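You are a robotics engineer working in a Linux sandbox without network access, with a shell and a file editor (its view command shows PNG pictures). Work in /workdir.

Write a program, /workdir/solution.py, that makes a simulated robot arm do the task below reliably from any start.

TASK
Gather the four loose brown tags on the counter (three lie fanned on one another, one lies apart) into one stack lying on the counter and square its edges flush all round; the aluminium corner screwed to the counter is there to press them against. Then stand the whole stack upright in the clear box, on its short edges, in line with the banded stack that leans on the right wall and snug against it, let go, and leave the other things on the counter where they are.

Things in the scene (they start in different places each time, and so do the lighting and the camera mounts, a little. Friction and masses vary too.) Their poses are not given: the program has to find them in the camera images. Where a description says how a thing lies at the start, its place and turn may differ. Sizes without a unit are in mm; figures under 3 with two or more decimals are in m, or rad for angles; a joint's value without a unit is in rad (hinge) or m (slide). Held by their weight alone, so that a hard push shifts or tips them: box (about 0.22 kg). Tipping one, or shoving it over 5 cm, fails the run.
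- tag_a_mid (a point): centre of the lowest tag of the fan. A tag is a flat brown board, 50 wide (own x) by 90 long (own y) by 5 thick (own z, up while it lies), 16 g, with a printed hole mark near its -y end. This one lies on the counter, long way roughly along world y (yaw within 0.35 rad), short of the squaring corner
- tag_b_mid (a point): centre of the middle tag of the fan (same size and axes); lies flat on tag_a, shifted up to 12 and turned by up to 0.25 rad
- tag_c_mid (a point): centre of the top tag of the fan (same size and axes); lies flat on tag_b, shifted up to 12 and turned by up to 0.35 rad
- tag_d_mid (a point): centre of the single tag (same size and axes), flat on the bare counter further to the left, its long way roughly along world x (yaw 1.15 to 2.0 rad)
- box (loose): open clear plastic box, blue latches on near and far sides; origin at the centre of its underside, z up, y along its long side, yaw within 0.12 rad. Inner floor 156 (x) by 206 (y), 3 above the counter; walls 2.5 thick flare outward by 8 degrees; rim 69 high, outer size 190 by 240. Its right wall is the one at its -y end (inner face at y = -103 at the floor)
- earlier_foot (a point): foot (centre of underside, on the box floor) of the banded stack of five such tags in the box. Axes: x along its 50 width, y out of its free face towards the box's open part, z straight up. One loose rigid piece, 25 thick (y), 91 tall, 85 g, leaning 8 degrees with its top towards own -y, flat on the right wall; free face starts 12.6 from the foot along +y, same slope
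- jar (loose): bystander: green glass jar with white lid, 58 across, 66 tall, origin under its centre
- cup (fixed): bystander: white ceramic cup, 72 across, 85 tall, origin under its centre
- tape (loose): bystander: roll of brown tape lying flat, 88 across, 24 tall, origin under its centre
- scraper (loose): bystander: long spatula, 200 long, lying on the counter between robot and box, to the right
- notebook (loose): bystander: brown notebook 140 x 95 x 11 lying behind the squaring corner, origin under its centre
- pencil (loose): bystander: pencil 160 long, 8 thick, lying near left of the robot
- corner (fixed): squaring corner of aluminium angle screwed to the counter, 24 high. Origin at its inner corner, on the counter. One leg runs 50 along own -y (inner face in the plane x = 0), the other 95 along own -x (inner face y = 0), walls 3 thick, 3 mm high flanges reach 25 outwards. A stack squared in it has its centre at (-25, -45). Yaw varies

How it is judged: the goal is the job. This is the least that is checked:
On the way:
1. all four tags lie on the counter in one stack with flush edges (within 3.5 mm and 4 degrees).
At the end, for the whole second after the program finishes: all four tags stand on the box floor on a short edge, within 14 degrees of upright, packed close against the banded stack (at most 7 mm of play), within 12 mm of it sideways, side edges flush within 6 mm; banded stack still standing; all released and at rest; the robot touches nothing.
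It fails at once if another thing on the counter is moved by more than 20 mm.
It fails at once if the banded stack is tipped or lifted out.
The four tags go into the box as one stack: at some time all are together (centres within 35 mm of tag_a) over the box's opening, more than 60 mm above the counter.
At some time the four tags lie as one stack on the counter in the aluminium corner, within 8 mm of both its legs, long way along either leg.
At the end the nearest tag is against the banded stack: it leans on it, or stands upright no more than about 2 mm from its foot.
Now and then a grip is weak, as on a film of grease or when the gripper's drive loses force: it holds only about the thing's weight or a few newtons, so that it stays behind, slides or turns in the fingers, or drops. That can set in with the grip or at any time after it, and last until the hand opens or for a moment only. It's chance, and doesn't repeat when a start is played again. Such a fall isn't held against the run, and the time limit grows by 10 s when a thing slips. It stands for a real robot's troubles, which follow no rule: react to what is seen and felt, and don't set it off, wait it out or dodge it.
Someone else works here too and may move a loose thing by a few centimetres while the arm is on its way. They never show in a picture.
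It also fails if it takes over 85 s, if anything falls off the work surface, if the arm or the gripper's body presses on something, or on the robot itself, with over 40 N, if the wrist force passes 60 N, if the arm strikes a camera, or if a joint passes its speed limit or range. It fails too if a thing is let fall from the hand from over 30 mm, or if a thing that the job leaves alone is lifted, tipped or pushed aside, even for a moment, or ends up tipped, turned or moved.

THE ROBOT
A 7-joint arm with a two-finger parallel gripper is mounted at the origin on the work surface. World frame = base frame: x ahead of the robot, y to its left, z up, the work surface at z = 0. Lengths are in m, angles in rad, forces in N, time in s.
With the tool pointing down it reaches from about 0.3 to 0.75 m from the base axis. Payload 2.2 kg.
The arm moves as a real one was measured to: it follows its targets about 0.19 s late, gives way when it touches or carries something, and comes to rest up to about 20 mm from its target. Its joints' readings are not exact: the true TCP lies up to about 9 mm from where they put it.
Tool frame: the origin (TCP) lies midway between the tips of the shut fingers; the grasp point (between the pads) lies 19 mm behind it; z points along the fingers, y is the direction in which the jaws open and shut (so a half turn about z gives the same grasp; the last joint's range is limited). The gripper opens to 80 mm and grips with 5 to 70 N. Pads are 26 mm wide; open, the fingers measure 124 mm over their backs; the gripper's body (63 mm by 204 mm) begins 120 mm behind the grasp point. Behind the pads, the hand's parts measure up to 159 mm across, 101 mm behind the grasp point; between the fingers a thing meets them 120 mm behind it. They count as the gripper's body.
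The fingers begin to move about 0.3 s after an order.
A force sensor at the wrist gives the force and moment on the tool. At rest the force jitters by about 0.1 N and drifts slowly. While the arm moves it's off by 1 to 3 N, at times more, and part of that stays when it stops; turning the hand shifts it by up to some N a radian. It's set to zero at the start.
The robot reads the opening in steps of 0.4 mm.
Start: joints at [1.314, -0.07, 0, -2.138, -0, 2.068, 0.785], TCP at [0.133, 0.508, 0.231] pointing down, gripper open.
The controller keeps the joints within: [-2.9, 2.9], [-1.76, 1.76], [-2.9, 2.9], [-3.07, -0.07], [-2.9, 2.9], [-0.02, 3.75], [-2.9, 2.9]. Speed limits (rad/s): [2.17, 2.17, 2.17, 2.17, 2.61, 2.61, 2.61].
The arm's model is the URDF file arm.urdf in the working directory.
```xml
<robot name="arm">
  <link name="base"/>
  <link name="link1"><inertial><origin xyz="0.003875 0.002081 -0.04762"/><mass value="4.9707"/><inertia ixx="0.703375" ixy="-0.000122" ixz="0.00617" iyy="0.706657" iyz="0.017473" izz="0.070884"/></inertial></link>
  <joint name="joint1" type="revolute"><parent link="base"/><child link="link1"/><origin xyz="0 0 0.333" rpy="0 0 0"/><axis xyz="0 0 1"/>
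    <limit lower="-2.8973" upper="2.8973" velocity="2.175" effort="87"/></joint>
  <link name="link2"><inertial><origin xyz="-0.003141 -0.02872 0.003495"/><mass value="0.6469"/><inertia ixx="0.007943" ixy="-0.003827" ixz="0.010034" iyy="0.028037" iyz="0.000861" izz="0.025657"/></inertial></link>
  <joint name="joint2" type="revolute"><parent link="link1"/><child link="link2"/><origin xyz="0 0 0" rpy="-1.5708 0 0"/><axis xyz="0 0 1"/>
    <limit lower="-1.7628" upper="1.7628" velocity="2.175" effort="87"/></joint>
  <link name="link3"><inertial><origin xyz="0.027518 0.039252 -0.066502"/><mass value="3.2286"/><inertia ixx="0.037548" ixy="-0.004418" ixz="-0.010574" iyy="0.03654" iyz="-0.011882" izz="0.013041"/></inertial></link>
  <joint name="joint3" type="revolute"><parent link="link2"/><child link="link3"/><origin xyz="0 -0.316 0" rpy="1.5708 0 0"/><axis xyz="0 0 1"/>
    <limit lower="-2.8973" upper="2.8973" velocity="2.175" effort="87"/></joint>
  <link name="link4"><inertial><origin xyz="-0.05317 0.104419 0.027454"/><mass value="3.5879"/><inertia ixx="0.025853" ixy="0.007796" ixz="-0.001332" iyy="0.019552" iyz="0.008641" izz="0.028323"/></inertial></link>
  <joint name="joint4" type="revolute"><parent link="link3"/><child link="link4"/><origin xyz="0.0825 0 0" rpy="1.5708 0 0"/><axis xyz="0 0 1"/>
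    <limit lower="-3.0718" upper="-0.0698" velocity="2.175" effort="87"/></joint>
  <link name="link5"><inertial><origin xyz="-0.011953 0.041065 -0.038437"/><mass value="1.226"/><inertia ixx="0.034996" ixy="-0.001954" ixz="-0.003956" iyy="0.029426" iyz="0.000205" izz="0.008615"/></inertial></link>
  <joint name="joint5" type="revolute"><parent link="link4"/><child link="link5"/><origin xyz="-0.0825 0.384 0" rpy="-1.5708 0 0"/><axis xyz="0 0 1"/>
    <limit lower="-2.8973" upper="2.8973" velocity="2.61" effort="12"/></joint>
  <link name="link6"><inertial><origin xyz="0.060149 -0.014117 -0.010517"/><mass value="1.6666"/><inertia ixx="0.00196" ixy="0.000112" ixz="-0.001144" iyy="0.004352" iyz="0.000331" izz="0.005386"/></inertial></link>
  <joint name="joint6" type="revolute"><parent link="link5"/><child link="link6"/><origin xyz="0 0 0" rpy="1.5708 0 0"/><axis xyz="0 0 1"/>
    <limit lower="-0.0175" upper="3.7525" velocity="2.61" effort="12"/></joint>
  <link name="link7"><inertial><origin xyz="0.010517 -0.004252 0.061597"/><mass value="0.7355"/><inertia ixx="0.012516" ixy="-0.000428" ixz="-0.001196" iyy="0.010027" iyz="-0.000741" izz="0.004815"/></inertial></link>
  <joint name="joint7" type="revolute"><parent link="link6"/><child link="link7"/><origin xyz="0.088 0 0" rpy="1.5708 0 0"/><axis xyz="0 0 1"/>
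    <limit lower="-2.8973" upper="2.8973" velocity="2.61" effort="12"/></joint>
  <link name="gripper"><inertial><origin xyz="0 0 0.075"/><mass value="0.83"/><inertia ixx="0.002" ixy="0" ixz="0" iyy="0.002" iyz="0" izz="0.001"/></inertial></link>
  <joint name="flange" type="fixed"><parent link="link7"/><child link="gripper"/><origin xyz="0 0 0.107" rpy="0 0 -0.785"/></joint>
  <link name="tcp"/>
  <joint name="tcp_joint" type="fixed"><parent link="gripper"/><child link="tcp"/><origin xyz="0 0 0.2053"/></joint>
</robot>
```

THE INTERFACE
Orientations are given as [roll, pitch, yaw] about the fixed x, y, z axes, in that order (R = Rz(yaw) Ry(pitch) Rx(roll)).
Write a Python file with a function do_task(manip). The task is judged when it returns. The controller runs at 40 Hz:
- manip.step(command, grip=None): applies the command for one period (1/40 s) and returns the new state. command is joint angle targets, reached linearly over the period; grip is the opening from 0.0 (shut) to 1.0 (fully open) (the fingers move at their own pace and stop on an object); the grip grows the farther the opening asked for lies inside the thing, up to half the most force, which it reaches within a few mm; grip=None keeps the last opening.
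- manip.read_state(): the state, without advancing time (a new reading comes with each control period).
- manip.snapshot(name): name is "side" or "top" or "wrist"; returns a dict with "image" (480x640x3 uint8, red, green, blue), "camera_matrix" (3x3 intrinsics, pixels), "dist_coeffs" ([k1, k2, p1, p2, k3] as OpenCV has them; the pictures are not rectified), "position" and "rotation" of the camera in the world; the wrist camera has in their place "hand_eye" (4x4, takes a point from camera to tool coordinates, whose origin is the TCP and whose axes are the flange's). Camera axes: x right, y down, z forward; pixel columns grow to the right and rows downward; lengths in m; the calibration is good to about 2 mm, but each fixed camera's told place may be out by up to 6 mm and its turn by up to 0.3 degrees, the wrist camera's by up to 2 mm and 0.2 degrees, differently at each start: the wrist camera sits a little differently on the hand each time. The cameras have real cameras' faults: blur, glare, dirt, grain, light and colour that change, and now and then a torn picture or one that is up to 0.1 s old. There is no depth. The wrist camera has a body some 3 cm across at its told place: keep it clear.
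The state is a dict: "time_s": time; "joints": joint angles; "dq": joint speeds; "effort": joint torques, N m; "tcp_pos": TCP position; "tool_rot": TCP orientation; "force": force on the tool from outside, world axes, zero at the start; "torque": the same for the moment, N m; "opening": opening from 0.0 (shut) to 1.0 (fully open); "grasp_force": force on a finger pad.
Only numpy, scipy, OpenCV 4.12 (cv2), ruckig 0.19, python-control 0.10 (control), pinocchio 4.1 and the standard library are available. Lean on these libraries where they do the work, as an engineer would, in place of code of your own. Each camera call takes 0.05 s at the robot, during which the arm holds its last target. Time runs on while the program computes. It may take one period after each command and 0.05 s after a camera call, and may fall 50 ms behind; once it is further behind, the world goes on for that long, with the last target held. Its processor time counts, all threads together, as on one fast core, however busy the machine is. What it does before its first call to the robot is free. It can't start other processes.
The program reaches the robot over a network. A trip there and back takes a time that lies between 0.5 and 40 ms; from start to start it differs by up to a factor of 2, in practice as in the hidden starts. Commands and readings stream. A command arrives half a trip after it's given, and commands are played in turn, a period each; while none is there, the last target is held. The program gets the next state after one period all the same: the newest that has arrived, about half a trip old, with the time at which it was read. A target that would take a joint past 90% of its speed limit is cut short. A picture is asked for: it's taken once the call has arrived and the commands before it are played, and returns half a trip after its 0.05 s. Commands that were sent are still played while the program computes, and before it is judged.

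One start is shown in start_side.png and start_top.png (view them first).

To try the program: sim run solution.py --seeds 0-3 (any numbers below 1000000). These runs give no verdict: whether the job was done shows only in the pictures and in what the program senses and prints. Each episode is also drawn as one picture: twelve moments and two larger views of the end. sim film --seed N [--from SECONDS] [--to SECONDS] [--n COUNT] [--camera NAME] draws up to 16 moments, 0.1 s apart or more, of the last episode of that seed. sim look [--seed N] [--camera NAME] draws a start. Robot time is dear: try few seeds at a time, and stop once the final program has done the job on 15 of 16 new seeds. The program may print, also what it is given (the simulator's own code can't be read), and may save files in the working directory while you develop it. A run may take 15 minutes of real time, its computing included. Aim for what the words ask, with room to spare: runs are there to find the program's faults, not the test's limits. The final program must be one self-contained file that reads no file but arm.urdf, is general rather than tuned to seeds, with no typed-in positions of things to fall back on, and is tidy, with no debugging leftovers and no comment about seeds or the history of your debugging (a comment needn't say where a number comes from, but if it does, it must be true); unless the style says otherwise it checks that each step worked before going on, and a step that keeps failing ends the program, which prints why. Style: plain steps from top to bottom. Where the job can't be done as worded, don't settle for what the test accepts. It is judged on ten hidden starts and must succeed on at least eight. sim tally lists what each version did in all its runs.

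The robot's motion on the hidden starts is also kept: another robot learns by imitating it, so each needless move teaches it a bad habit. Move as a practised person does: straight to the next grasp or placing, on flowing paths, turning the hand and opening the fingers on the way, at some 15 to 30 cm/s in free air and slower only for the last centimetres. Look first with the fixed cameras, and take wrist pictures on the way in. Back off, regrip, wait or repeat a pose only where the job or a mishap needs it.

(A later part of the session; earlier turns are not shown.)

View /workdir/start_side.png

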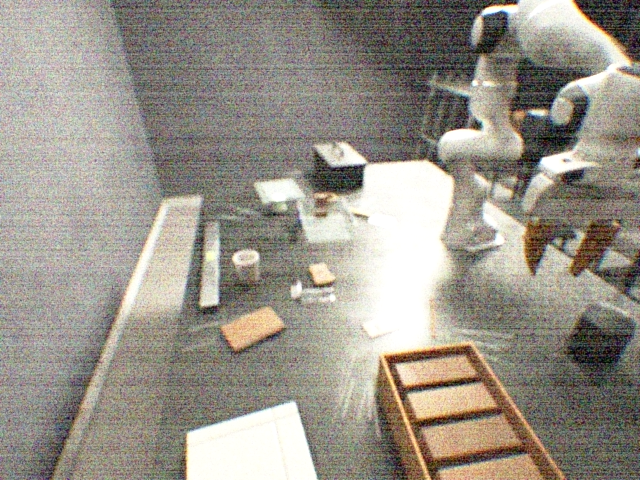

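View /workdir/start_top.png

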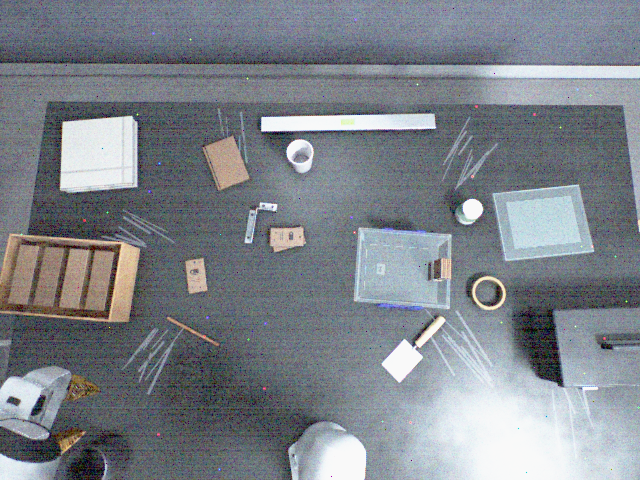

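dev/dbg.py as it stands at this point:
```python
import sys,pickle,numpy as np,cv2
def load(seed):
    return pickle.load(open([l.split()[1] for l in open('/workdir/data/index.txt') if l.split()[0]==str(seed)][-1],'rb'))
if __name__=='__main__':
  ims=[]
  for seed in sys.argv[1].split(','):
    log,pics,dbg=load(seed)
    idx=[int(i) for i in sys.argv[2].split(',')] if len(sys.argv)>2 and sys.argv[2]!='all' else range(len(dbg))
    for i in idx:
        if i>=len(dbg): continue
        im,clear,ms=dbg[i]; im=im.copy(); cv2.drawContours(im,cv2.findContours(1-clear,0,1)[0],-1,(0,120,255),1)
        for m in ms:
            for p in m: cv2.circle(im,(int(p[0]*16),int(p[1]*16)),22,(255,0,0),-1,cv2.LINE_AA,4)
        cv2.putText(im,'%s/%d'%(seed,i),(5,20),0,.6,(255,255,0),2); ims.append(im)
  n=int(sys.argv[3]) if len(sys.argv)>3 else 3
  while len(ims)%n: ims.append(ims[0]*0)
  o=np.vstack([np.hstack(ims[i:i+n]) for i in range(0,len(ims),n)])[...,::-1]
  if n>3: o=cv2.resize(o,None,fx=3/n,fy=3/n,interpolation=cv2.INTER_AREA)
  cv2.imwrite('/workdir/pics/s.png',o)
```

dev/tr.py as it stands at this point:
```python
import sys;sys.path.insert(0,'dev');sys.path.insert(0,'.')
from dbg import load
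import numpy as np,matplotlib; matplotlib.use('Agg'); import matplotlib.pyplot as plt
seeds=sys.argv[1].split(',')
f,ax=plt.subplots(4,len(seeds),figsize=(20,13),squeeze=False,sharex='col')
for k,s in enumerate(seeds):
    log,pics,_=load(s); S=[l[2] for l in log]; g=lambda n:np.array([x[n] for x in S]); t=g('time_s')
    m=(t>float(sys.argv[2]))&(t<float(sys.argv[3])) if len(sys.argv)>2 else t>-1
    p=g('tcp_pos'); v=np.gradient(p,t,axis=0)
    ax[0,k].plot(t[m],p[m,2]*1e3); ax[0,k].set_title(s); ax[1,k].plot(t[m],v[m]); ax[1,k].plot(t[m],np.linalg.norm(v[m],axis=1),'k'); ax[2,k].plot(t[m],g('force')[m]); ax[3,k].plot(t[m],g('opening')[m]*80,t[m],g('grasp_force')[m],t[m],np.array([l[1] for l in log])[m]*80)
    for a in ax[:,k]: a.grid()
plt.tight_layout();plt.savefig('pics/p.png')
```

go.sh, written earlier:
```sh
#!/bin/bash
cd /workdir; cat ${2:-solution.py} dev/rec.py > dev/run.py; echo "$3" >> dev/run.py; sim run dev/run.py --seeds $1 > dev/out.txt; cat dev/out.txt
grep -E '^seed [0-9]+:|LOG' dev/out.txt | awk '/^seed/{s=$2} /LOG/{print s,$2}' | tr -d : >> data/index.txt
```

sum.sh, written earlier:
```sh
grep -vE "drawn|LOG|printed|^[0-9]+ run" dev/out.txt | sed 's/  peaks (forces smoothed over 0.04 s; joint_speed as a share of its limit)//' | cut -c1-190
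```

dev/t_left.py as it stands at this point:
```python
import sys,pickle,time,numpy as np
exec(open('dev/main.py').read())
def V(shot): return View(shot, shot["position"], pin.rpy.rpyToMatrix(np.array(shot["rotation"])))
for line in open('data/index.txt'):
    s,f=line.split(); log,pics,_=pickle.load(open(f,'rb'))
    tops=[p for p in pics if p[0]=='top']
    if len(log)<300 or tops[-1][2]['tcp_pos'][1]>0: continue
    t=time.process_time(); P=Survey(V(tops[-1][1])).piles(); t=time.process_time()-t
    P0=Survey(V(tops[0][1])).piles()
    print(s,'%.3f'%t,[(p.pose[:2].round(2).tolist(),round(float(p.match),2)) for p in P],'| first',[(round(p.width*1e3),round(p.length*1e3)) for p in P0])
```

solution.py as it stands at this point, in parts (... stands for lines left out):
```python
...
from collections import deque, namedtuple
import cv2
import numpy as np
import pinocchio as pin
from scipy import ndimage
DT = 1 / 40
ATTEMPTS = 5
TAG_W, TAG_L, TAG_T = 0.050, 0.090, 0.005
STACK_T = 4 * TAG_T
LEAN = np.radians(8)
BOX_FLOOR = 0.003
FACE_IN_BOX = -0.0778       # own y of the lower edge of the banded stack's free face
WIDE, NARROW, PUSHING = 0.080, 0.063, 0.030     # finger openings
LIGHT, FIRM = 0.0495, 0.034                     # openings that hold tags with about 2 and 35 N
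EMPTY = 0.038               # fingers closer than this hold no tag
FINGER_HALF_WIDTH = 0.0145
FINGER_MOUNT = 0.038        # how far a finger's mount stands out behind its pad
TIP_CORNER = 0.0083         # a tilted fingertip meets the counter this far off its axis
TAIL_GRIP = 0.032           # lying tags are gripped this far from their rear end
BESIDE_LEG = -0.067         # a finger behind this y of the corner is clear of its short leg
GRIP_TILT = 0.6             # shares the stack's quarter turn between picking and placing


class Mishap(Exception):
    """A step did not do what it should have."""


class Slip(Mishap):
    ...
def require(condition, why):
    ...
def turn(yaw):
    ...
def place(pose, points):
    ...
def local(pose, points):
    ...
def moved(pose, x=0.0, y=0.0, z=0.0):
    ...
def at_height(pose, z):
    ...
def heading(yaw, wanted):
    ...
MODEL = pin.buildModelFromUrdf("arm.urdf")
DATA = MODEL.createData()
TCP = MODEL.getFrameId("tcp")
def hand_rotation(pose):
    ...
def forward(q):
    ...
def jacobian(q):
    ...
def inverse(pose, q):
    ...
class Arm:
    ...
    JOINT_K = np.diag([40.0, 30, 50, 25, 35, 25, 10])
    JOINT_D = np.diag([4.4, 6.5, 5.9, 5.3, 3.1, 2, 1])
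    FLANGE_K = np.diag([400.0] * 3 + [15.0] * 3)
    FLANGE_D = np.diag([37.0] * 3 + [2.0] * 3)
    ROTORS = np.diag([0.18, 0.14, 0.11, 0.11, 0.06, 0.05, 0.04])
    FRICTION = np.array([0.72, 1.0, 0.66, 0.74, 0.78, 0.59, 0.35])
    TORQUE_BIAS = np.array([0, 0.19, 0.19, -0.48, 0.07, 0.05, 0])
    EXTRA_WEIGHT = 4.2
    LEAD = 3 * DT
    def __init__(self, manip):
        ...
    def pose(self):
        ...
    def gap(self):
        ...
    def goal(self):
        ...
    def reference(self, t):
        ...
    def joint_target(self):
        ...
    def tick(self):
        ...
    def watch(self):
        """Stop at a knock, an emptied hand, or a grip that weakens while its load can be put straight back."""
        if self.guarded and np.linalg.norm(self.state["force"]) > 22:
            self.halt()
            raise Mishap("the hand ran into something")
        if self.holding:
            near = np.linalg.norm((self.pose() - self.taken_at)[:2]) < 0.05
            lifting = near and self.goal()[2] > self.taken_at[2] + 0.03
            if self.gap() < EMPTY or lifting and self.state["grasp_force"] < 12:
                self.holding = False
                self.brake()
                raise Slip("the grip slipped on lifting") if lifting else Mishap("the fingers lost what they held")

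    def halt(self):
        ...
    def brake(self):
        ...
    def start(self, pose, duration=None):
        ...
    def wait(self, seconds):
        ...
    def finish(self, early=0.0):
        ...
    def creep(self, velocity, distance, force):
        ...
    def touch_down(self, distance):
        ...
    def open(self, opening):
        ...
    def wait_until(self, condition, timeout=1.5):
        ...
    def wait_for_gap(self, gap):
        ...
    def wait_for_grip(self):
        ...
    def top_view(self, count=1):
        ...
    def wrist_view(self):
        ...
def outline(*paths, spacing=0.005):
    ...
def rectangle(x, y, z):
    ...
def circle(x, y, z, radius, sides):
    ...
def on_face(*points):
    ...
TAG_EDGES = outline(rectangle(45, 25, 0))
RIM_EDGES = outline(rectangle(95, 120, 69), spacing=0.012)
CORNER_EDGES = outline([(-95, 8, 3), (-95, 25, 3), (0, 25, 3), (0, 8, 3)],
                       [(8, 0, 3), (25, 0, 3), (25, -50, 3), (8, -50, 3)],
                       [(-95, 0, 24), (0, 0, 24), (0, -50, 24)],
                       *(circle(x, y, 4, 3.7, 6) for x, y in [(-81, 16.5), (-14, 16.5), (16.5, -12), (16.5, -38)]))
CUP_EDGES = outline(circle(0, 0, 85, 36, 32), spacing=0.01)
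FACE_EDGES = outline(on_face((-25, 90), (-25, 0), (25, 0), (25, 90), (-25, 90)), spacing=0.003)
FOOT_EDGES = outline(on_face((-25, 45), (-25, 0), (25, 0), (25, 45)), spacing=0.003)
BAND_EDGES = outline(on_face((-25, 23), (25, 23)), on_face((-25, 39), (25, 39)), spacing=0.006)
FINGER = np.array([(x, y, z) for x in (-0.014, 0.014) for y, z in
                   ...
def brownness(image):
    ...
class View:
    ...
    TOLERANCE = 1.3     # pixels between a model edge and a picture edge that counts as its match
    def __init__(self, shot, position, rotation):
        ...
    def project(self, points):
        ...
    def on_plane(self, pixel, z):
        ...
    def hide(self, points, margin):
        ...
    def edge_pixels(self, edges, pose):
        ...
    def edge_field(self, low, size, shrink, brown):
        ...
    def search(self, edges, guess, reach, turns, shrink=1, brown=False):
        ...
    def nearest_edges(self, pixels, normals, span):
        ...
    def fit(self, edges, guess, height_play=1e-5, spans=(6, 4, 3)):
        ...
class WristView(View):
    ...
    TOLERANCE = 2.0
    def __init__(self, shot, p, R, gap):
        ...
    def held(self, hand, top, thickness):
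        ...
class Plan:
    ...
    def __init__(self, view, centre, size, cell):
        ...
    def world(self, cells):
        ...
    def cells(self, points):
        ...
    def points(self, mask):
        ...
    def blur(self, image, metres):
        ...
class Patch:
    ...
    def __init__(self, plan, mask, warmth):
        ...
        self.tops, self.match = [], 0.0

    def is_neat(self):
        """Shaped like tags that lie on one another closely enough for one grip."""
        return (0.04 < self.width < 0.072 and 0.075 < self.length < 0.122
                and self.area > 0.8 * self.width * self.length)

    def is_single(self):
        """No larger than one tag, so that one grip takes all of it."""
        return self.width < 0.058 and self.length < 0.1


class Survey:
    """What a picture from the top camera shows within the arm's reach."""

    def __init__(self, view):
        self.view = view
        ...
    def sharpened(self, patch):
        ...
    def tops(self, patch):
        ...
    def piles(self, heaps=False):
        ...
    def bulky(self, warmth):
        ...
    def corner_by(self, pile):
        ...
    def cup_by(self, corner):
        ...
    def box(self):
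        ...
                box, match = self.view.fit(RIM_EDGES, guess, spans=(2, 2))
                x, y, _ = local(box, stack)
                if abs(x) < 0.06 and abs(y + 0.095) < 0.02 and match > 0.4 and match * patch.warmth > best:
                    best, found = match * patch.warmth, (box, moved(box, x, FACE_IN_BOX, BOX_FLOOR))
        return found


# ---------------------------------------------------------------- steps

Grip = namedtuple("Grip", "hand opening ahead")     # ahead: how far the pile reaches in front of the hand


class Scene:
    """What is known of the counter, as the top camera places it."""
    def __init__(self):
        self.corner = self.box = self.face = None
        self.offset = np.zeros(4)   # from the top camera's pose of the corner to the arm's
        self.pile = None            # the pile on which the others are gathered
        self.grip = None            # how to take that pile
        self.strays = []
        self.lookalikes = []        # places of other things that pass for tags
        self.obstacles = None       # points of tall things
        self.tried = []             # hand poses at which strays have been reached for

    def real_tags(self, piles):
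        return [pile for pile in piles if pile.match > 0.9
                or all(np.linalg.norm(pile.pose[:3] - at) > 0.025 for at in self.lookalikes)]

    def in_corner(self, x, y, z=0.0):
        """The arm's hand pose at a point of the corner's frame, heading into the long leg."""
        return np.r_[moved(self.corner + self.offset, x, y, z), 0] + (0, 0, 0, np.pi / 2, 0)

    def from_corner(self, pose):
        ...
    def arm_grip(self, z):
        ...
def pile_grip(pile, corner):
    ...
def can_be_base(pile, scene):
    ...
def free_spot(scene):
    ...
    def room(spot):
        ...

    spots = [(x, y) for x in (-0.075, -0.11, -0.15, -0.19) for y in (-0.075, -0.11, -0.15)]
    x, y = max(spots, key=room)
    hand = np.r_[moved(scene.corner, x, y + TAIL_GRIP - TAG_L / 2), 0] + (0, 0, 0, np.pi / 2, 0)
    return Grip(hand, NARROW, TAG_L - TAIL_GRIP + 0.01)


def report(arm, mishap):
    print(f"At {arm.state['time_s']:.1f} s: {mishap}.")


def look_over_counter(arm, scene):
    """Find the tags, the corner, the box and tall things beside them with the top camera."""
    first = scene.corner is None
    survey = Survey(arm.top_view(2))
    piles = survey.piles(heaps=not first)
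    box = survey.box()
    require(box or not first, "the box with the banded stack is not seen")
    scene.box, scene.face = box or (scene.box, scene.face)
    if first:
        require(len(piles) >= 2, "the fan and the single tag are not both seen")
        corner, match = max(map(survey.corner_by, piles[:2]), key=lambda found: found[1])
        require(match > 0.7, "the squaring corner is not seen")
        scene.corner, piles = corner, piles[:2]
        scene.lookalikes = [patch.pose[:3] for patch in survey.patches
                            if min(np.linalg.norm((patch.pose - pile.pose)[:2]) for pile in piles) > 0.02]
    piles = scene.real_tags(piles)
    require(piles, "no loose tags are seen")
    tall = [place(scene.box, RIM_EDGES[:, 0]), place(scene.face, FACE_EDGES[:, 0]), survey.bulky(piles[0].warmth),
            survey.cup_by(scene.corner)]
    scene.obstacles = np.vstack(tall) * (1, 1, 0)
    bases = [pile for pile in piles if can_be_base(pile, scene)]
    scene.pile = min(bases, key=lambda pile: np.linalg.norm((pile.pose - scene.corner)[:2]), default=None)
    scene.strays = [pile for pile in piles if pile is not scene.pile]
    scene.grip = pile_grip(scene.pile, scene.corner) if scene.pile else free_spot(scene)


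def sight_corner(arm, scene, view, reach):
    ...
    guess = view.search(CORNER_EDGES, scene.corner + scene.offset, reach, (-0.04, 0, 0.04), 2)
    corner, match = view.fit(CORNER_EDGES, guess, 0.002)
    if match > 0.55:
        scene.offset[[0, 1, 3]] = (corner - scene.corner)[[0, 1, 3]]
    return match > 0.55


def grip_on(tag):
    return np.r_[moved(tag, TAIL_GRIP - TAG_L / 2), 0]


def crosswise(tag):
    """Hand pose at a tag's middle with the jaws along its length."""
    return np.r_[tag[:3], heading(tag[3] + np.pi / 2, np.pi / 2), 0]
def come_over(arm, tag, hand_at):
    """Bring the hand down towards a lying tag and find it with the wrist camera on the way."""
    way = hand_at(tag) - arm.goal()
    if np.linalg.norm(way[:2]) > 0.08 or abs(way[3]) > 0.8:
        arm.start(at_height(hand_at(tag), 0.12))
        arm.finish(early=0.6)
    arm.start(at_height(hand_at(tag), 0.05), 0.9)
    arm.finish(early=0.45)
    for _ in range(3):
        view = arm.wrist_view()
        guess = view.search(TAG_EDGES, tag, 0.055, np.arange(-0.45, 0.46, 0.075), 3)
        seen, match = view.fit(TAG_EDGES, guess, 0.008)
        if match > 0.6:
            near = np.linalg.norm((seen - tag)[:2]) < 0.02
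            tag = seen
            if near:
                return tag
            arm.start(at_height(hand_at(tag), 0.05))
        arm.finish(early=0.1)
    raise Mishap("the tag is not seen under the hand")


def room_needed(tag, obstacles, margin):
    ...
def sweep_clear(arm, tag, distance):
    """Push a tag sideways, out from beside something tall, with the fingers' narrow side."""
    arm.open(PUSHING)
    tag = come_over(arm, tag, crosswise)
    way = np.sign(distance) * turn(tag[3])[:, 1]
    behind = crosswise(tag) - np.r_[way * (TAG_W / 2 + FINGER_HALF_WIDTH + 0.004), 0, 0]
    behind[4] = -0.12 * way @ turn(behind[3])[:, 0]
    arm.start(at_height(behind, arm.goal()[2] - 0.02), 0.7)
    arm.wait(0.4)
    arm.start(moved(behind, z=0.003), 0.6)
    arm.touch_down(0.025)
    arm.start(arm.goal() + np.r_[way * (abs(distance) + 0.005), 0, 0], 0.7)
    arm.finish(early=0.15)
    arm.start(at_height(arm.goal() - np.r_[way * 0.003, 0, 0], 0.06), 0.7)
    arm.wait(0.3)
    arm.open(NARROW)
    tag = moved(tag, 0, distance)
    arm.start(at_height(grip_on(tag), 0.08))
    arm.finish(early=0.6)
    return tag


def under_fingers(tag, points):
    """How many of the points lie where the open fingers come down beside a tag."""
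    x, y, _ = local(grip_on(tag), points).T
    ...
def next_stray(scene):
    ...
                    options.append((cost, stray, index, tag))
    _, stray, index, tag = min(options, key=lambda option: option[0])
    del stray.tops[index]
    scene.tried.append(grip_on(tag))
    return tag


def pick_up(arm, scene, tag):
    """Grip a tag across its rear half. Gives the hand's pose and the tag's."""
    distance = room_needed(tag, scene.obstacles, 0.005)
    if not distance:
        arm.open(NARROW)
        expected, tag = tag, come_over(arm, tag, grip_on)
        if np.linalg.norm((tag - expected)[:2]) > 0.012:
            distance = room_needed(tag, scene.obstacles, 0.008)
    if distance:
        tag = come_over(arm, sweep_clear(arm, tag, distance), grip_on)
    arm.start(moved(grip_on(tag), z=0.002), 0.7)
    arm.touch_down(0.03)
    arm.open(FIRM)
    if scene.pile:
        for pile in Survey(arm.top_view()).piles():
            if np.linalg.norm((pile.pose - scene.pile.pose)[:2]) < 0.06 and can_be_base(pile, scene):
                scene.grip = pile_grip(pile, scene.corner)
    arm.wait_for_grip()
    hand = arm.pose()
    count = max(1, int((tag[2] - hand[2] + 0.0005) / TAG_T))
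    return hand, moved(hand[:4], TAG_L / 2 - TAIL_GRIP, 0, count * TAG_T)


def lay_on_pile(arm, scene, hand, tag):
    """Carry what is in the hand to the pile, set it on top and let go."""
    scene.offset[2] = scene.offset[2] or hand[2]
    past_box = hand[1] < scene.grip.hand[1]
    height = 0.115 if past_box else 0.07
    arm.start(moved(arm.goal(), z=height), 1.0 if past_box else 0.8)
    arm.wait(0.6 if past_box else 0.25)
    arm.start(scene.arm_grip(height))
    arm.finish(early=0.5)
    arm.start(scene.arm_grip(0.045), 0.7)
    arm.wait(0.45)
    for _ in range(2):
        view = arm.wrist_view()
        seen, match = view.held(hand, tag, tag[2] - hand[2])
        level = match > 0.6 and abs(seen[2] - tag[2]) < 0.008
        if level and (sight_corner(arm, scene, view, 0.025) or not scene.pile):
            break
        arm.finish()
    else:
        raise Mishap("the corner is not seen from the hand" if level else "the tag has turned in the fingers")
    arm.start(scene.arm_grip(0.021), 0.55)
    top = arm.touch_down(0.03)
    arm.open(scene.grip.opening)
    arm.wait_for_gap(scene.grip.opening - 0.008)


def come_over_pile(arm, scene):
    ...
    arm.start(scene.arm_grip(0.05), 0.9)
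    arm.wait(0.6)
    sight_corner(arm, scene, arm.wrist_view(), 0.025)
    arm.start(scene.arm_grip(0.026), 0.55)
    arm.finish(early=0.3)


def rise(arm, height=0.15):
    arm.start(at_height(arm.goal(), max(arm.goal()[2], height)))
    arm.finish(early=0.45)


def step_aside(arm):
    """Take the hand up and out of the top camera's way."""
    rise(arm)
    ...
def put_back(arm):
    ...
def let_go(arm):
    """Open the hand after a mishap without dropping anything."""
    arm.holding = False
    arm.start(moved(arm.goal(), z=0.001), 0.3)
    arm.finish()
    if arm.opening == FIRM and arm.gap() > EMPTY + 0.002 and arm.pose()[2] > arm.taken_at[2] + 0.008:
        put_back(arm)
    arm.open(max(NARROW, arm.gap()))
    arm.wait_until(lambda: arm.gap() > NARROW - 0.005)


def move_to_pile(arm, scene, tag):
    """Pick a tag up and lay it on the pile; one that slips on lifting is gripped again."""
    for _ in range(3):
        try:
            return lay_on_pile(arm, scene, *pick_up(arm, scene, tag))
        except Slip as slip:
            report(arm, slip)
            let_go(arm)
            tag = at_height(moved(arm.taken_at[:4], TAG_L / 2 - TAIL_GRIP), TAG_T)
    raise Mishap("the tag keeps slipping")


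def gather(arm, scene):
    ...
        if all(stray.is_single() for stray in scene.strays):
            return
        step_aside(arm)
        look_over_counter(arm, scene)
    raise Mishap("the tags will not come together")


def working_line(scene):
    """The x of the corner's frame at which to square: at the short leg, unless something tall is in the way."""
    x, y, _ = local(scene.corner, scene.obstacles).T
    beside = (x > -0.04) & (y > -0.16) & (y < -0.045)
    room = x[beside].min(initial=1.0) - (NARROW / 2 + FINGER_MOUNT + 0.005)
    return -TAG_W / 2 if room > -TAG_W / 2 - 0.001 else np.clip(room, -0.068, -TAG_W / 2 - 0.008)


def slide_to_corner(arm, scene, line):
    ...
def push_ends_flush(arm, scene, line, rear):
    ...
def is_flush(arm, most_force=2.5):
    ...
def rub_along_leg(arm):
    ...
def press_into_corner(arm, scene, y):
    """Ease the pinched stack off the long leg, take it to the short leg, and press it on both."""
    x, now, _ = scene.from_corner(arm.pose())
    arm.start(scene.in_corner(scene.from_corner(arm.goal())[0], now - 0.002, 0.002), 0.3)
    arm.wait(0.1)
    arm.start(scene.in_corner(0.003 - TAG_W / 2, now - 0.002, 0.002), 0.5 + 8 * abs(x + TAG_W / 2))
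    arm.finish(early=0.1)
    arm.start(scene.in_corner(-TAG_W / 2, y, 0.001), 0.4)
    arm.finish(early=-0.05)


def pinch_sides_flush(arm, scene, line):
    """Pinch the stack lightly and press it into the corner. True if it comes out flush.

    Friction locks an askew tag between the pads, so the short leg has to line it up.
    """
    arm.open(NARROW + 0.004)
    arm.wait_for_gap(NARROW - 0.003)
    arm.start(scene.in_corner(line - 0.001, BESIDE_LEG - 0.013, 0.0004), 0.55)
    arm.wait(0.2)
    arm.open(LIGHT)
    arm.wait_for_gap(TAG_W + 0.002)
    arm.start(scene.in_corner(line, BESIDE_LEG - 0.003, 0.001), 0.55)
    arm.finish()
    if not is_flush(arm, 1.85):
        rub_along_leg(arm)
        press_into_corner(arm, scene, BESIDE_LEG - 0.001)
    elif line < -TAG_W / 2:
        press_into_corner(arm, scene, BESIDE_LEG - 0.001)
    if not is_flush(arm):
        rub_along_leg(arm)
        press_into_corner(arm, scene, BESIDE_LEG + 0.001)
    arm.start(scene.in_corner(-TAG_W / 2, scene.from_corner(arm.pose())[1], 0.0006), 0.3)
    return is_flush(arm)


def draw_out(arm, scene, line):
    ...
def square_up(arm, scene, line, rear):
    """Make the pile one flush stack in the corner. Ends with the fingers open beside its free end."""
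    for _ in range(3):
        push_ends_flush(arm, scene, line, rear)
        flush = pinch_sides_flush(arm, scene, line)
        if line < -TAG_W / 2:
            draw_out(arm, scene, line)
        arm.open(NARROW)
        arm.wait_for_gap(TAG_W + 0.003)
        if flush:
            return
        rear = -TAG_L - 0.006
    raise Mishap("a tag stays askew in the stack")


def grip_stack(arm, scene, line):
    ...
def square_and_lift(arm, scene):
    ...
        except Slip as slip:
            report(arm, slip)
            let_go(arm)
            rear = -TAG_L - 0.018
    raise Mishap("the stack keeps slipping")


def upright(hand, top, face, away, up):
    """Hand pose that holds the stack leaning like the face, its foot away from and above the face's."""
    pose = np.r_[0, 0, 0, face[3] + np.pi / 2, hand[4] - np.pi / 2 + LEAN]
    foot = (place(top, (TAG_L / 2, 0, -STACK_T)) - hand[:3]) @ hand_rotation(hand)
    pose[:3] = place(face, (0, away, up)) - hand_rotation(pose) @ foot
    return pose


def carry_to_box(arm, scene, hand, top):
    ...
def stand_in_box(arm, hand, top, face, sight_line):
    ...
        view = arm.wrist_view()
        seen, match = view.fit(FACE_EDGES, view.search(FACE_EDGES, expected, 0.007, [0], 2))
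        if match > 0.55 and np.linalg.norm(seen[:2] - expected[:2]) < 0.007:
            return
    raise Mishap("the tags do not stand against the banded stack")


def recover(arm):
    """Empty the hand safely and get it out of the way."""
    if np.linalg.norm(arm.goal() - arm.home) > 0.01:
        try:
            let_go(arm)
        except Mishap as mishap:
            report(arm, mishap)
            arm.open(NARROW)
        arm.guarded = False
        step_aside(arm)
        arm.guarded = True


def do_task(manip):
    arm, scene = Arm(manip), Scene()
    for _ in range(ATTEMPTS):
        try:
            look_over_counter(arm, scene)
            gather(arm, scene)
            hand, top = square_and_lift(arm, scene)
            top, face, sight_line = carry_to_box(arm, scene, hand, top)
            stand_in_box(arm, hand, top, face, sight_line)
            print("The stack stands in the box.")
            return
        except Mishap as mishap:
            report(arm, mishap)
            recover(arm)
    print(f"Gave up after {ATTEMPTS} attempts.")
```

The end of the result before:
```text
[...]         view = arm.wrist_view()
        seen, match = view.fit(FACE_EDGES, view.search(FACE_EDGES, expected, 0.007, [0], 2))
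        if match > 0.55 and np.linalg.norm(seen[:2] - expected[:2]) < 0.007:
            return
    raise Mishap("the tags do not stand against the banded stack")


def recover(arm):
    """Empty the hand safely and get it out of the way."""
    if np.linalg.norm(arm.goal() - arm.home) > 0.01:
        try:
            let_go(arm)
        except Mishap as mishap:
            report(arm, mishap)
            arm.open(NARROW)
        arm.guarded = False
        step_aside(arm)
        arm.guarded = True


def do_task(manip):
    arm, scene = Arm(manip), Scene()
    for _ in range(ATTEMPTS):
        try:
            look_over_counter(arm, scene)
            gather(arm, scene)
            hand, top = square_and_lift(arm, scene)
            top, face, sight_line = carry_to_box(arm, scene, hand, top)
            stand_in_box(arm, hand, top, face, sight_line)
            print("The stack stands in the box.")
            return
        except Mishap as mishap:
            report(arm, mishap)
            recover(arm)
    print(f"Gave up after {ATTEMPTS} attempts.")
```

```bash
cd /workdir && F='seed|: \{|At |end|stands|Trace|Error|put back|Gave|File|held|let go|box floor'
dev/go.sh 108 dev/main.py "_EMU=('stack',1.4,9,49.65)" >/dev/null; bash dev/sum.sh | grep -E "$F"; grep drawn dev/out.txt;  dev/go.sh 109 dev/main.py "_EMU=(1,0.95,0.5,49.75)" >/dev/null; bash dev/sum.sh | grep -E "$F"; grep drawn dev/out.txt
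```

```text
seed 108: stopped at 95.01 s: out of time (95.01 s, 0.34 s of it while the program computed)
: {'wrist_N': 13.51, 'joint_speed': 0.81}; upsets: ['tag_d was moved 27 mm at 1.2 s']
    5.67 held [-1.7, 1.0, -1.9] 0.0015 0.9649
    20.13 held [4.3, 1.1, 2.6] 0.0063 0.453 0.0495 0.0
    20.62 held [5.8, -1.4, 1.3] -0.0047 0.2697 0.0495 0.0
    At 20.6 s: the stack has turned in the fingers.
    25.32 put back 0.0029 0.0495 0.0
    At 39.7 s: the grip slipped on lifting.
    42.71 put back 0.0025 0.0468 9.4176
    52.55 held [0.4, 0.8, 0.4] -0.0028 0.9665
    72.28 held [2.0, 0.8, 0.1] 0.0089 0.9679
    87.46 held [-2.5, -1.8, 1.8] 0.0005 0.8256 0.0434 34.9998
    88.80 box floor 0.0058
    89.78 let go [-0.1, -0.2, 0.2]
    90.58 end [-1.6, -10.9, 0.0] 0.0302 0.9973
    90.58 end [-1.4, -11.0, 0.0] 0.0305 0.9974
    At 90.6 s: the tags do not stand against the banded stack.
seed 108 drawn, picture: /workdir/pics/film_109_108.png
seed 109: ran (32.02 s, 0.15 s of it while the program computed)
: {'wrist_N': 7.67, 'joint_speed': 0.83}
    At 4.5 s: the grip slipped on lifting.
    7.28 put back 0.0029 0.0339 0.0
    12.77 held [0.4, -1.3, 1.6] 0.0091 0.9096
    27.27 held [-1.5, -1.5, -1.3] -0.0016 0.9199 0.0476 34.9979
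    28.81 box floor -0.0006
    29.76 let go [0.1, -0.5, 0.7]
    30.56 end [1.7, 0.8, 0.0] 0.03 0.9968
    The stack stands in the box.
seed 109 drawn, picture: /workdir/pics/film_110_109.png
```

```bash
cd /workdir && bash dev/sum.sh >/dev/null; python3 dev/dbg.py 108 8,9,10,11,12,13,14,15,16,17,18,19,20,21,22,23,24,25,26,27,28,29,30,31,32,33,34,35,36,37 6; python3 dev/tr.py 108 16 50
```

View /workdir/pics/s.png

View /workdir/pics/p.png

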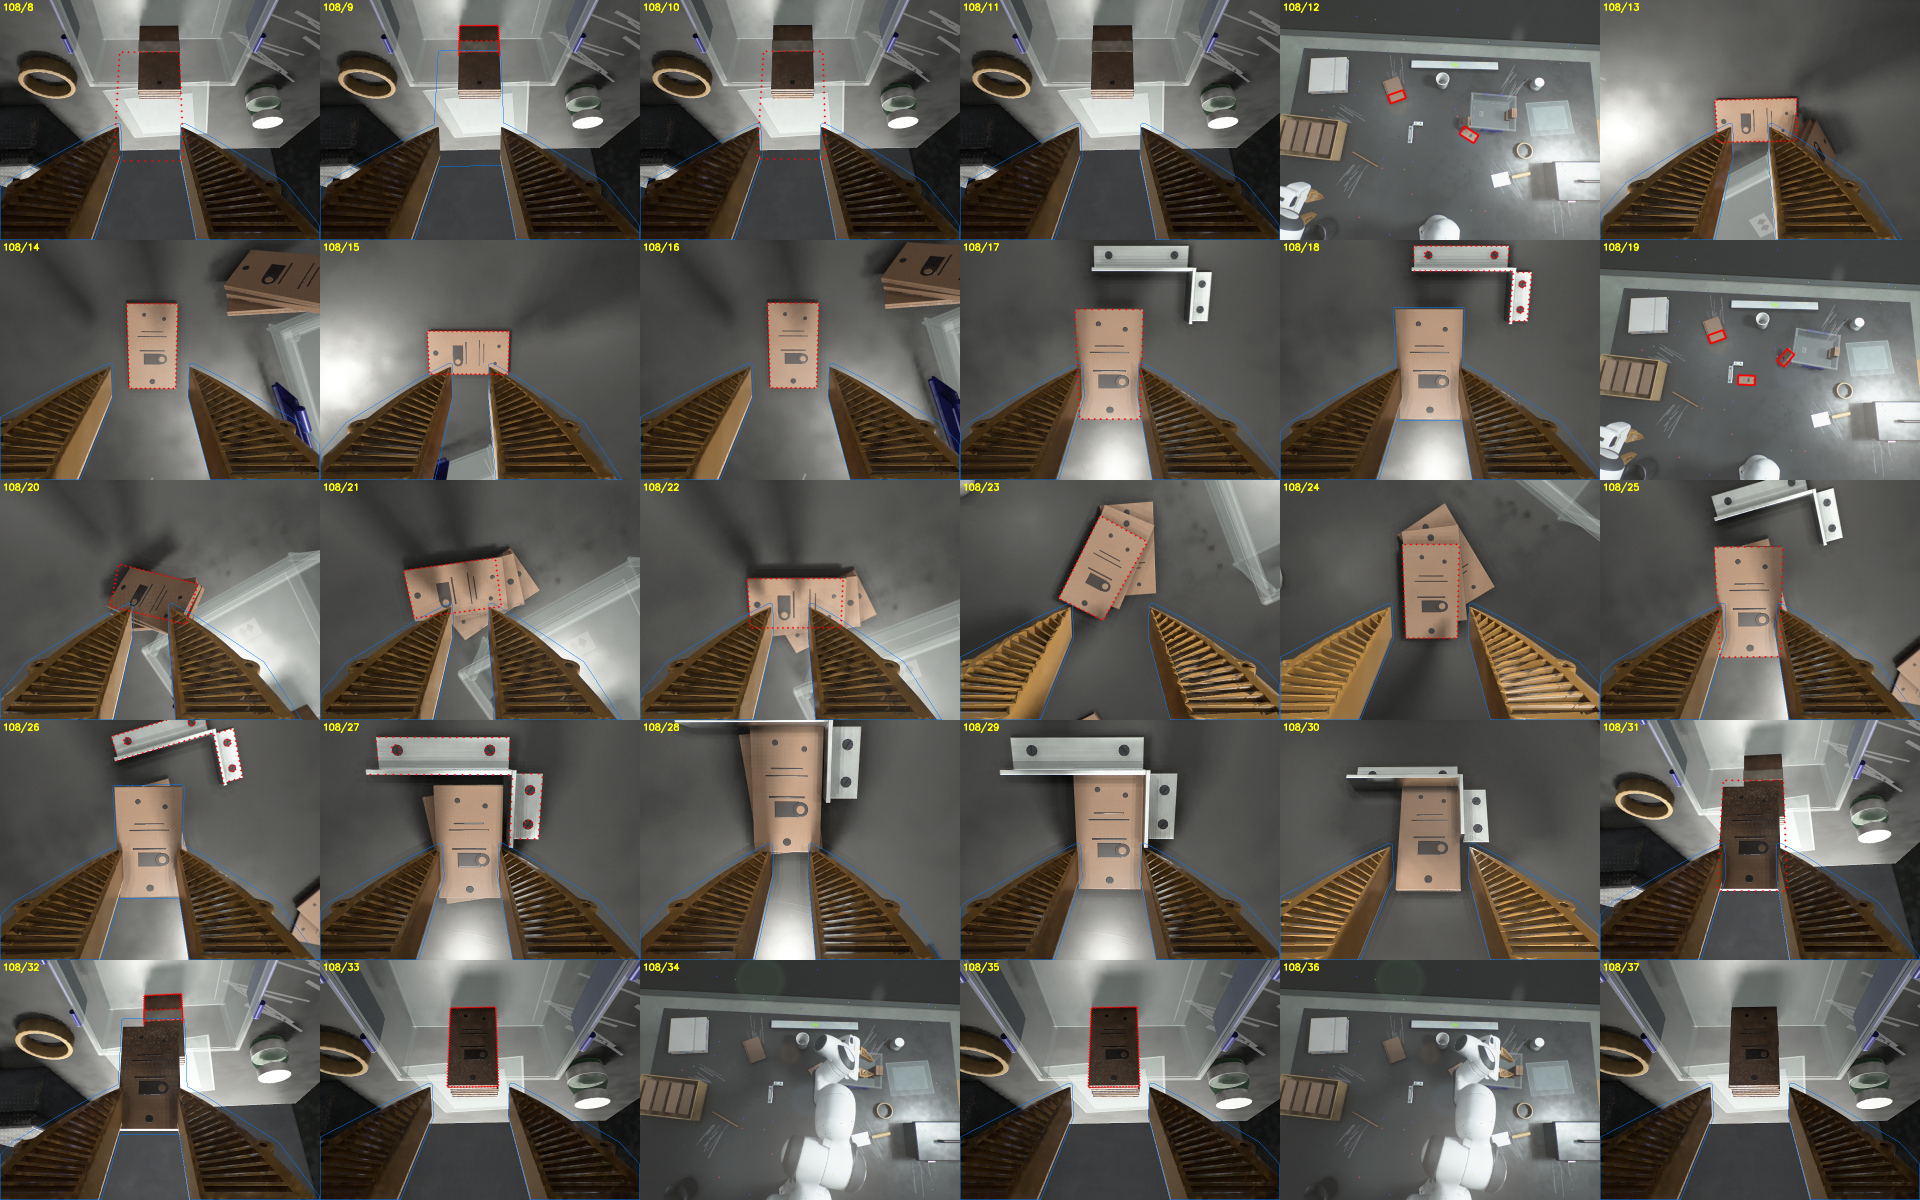

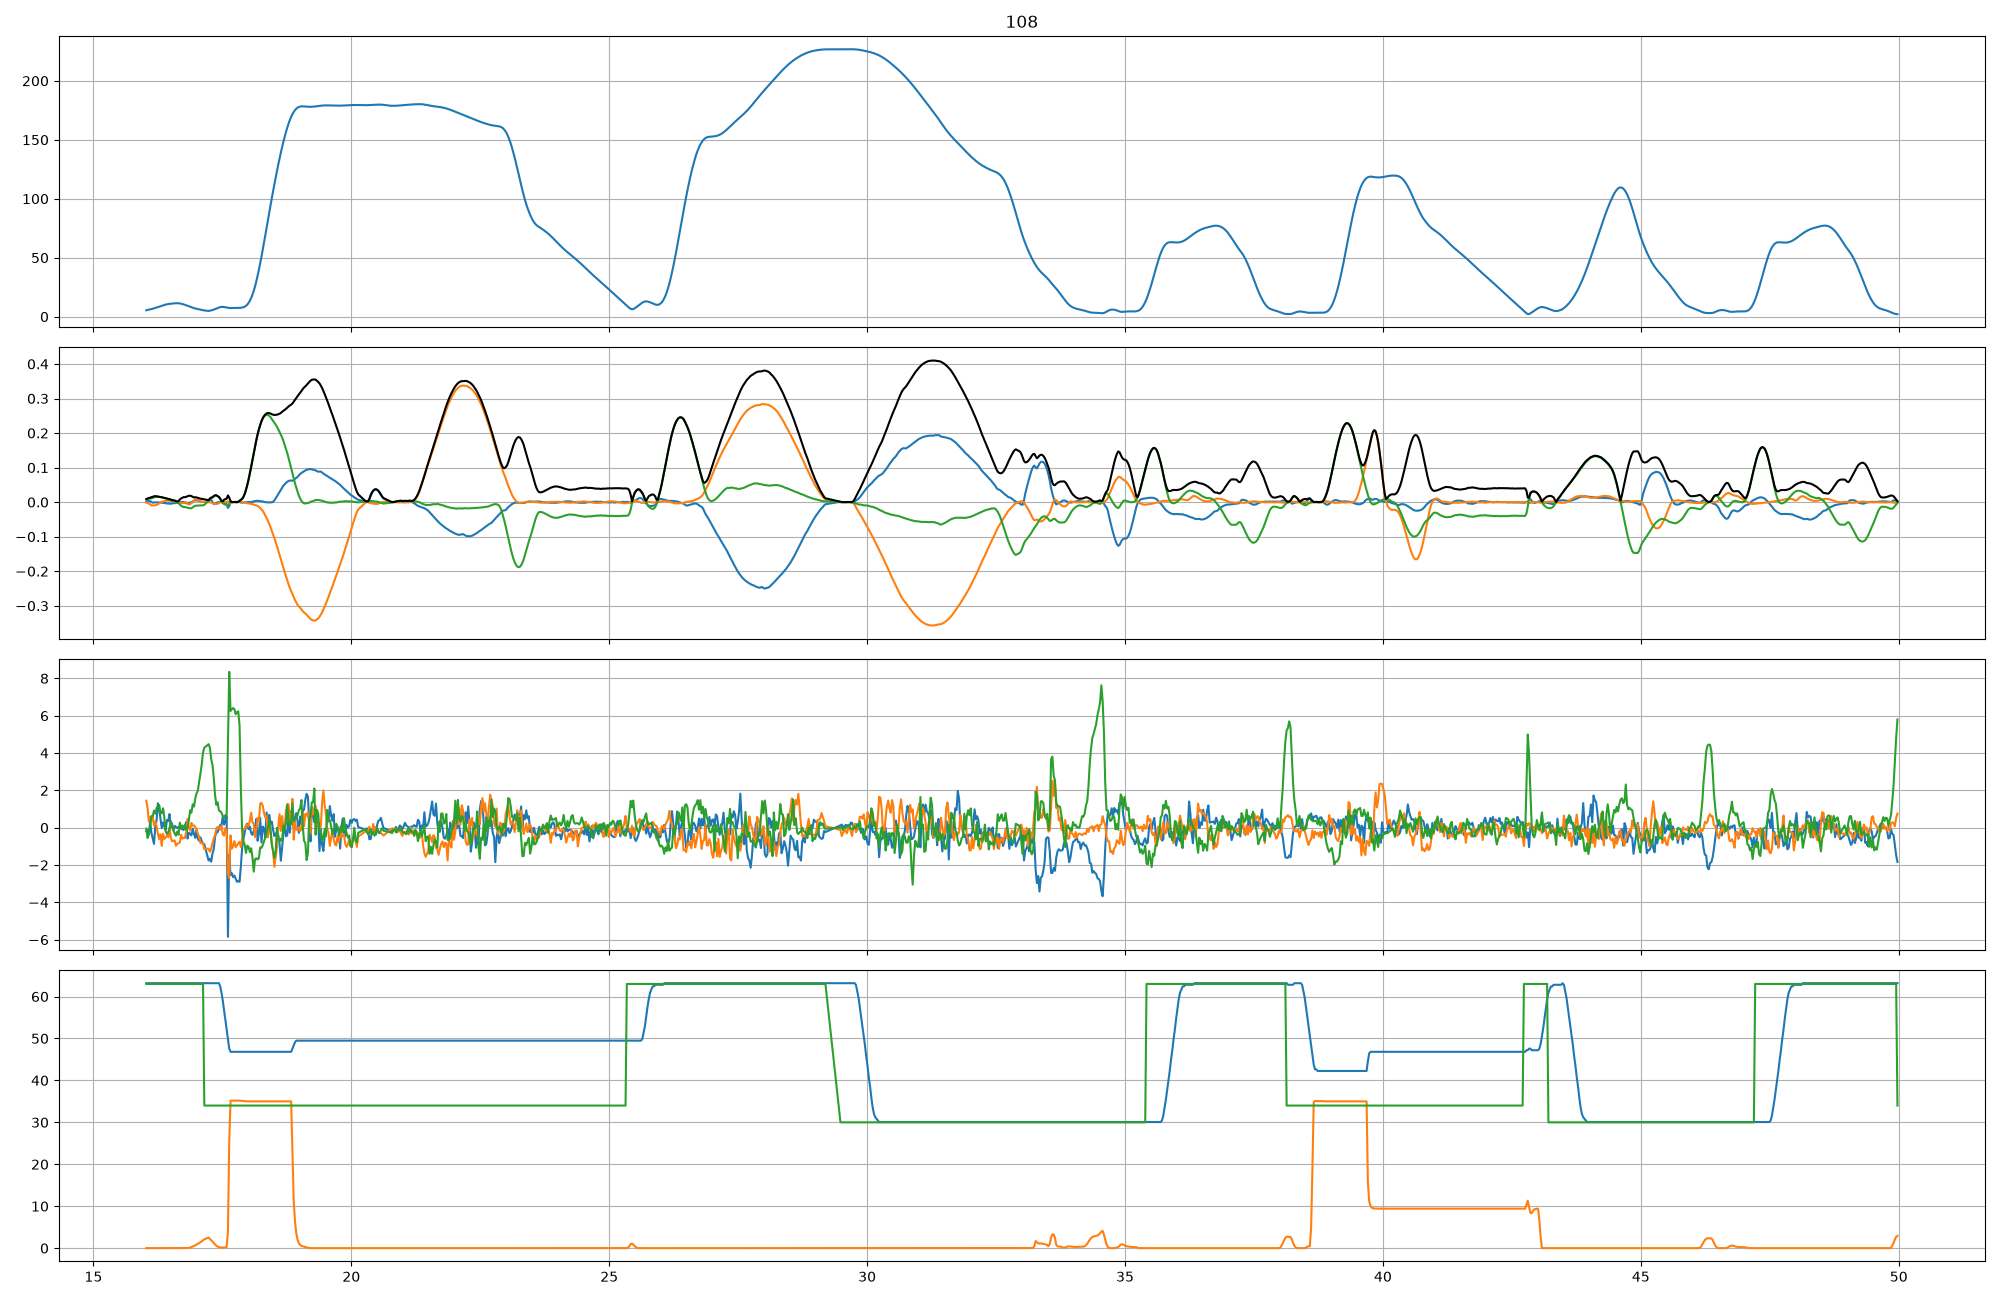

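```bash
cd /workdir && cat > dev/h.py <<'EOF'
import pickle,numpy as np
out=[]
for line in open('data/index.txt'):
    s,f=line.split(); log=pickle.load(open(f,'rb'))[0]
    if len(log)<300: continue
    cmd=np.array([l[1] for l in log])*80; z=np.array([l[2]['tcp_pos'][2] for l in log])*1e3; F=np.array([l[2]['grasp_force'] for l in log])
    firm=(np.abs(cmd-40)<0.1)|(np.abs(cmd-34)<0.1); i=np.argmax(firm&(F>30)); j=i+np.argmax(~firm[i:])
    if j-i>60: out.append(round(z[j]-z[i]+.8,1))
print(sorted(out))
EOF
python3 dev/h.py
cat > dev/e7.py <<'EOF'
exec(open('dev/ed.py').read())
rep('''lifting and self.state["grasp_force"] < 12:''','''lifting and self.state["grasp_force"] < 6:''')
rep('''
    def is_single(self):
        """No larger than one tag, so that one grip takes all of it."""
        return self.width < 0.058 and self.length < 0.1
''','')
rep('''GRIP_TILT = 0.6 ''','''AT_SHORT_LEG = -TAG_W / 2   # x of the corner at which a stack touches its short leg
GRIP_TILT = 0.6 ''')
rep("return -TAG_W / 2 if room > -TAG_W / 2 - 0.001 else np.clip(room, -0.068, -TAG_W / 2 - 0.008)","return AT_SHORT_LEG if room > AT_SHORT_LEG - 0.001 else np.clip(room, -0.068, AT_SHORT_LEG - 0.008)")
rep("line < -TAG_W / 2","line < AT_SHORT_LEG")
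rep("in_corner(-TAG_W / 2,","in_corner(AT_SHORT_LEG,")
rep("in_corner(0.003 - TAG_W / 2, now - 0.002, 0.002), 0.5 + 8 * abs(x + TAG_W / 2))","in_corner(AT_SHORT_LEG + 0.003, now - 0.002, 0.002), 0.5 + 8 * abs(x - AT_SHORT_LEG))")
rep('''def pick_up(arm, scene, tag):
    """Grip a tag across its rear half. Gives the hand's pose and the tag's."""
''','''def reach_for(arm, scene, tag):
    """Come over a tag, after making room for the fingers if there is none. Gives its pose."""
''')
rep('''grip_on)
    arm.start(moved(grip_on(tag), z=0.002), 0.7)''','''grip_on)
    return tag


def pick_up(arm, scene, tag):
    """Grip a tag across its rear half. Gives the hand's pose and the tag's."""
    arm.start(moved(grip_on(tag), z=0.002), 0.7)''')
rep('''    if scene.pile:
        for pile in Survey''','''    if scene.pile:
        # While the fingers close, see whether the pile has been moved.
        for pile in Survey''')
rep('''set it on top and let go."""''','''set it on top and let go. Gives the pile's height under it."""''')
rep('''    top = arm.touch_down(0.03)
    N(arm, 'pile top', top - hand[2])  #D
''','''    pile_height = arm.touch_down(0.03) - scene.offset[2]
    N(arm, 'pile top', pile_height)  #D
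''')
rep('''    arm.wait_for_gap(scene.grip.opening - 0.008)
''','''    arm.wait_for_gap(scene.grip.opening - 0.008)
    return pile_height
''')
between('''def move_to_pile(''','''def working_line(''','''def move_to_pile(arm, scene):
    """Lay the next stray tag on the pile; one that slips is gripped again. True if it was the fourth."""
    tag = reach_for(arm, scene, next_stray(scene))
    for _ in range(3):
        try:
            return lay_on_pile(arm, scene, *pick_up(arm, scene, tag)) > 2.4 * TAG_T
        except Slip as slip:
            report(arm, slip)
            let_go(arm)
            tag = come_over(arm, at_height(moved(arm.taken_at[:4], TAG_L / 2 - TAIL_GRIP), TAG_T), grip_on)
    raise Mishap("the tag keeps slipping")


def gather(arm, scene):
    """Lay every stray tag on the pile. Ends with the open hand just above the pile."""
    for _ in range(6):
        if not scene.strays:
            come_over_pile(arm, scene)
            return
        complete = move_to_pile(arm, scene)
        if any(stray.tops for stray in scene.strays):
            rise(arm)
        elif complete:
            return
        else:
            step_aside(arm)
            look_over_counter(arm, scene)
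    raise Mishap("the tags will not come together")


# ---------------------------------------------------------------- squaring

''')
rep('''    if arm.opening == FIRM and arm.gap() > EMPTY + 0.002 and arm.pose()[2] > arm.taken_at[2] + 0.008:''','''    in_hand = arm.opening == FIRM and arm.gap() > EMPTY and arm.state["grasp_force"] > 0.05
    if in_hand and arm.pose()[2] > arm.taken_at[2] + 0.008:''')
# sections
def cut(a,b):
    global s
    i=s.index(a); j=s.index(b,i); t=s[i:j]; s=s[:i]+s[j:]; return t
m=cut('def report(','def look_over_counter(')+cut('def rise(','def move_to_pile(')+cut('def recover(','def do_task(')
rep('''def grip_on(tag):
''','''# ---------------------------------------------------------------- mishaps

'''+m+'''# ---------------------------------------------------------------- gathering

def grip_on(tag):
    """Hand pose across a tag's rear half."""
''')
rep('# ---------------------------------------------------------------- steps','# ---------------------------------------------------------------- looking')
rep('def upright(hand','''# ---------------------------------------------------------------- standing in the box

def upright(hand''')
rep('def do_task(','''# ---------------------------------------------------------------- task

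def do_task(''')
rep('''        self.offset = np.zeros(4)   # from the top camera's pose of the corner to the arm's
''','''        self.offset = np.zeros(4)   # from the top camera's pose of the corner to the arm's; z is felt
''')
rep('''    def real_tags(self, piles):
''','''    def real_tags(self, piles):
        """The piles that are not one of the lookalikes noted at the start."""
''')
rep('''def rise(arm, height=0.15):
''','''def rise(arm, height=0.15):
    """Take the hand straight up to at least this height."""
''')
save()
EOF
python3 dev/e7.py; grep -v '#D$' dev/main.py > solution.py; python3 -m pyflakes solution.py; awk 'length>125' solution.py | wc -l; wc -l solution.py
F='seed|: \{|At |end|stands|Trace|Error|put back|Gave|File|pile top|sweep|pressed|held'
dev/go.sh 1,110,111 dev/main.py >/dev/null; bash dev/sum.sh | grep -E "$F"
```

```text
[np.float64(2.7), np.float64(14.0), np.float64(14.5), np.float64(14.5), np.float64(14.5), np.float64(14.5), np.float64(14.6), np.float64(14.6), np.float64(14.6), np.float64(15.0), np.float64(15.0), np.float64(15.0), np.float64(15.1), np.float64(15.1), np.float64(15.1), np.float64(15.1), np.float64(15.1), np.float64(15.1), np.float64(15.4), np.float64(15.4), np.float64(15.4), np.float64(15.5), np.float64(15.5), np.float64(15.7), np.float64(15.7), np.float64(15.7), np.float64(15.8), np.float64(15.8), np.float64(16.0), np.float64(16.0), np.float64(16.0), np.float64(16.0), np.float64(16.0), np.float64(16.3), np.float64(16.4), np.float64(16.4), np.float64(16.5)]
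1
1186 solution.py
seed 1: ran (28.6 s, 0.07 s of it while the program computed)
: {'wrist_N': 7.26, 'joint_speed': 0.83}
    0.00 sweep -0.0212
    9.61 held [-0.4, 2.1, -0.1] -0.0067 0.9249
    10.43 pile top 0.0151
    17.59 pressed [-25.7, -74.0, 0.6] [0.7, -3.2, -0.3] 0.0495 2.2482
    19.39 pressed [-24.1, -70.1, 0.9] [1.1, -2.6, -0.1] 0.0495 1.6643
    24.12 held [-3.6, 0.3, 3.9] -0.0027 0.88 0.0476 34.9865
    27.18 end [-0.7, -2.4, -0.0] 0.0544 0.9697
    The stack stands in the box.
seed 110: ran (25.43 s, 0.07 s of it while the program computed)
: {'wrist_N': 6.72, 'joint_speed': 0.81}
    6.08 held [-1.4, 0.5, 1.2] 0.0063 0.9557
    6.83 pile top 0.0154
    13.82 pressed [-27.7, -76.1, 0.2] [-1.7, -6.1, 1.1] 0.0495 3.8975
    15.59 pressed [-24.8, -70.0, 0.5] [-0.1, -2.0, 0.4] 0.0495 1.5793
    20.24 held [-2.9, 0.7, 0.8] 0.0022 0.8839 0.0476 34.9841
    20.86 held [-1.1, 0.7, -1.5] 0.0113 0.9642 0.0476 34.9841
    24.02 end [1.0, 0.4, 0.0] 0.0284 0.9915
    The stack stands in the box.
seed 111: ran (24.16 s, 0.07 s of it while the program computed)
: {'wrist_N': 6.12, 'joint_speed': 0.82}
    6.34 held [-1.6, 0.2, -0.9] 0.0038 0.9922
    7.26 pile top 0.0158
    14.68 pressed [-26.3, -72.7, 0.4] [-0.8, -2.3, -0.1] 0.0495 1.6059
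    19.52 held [-3.0, 0.4, -1.6] 0.0039 0.8327 0.0476 34.9845
    22.73 end [0.9, 1.0, -0.0] 0.0944 0.9165
    The stack stands in the box.
```

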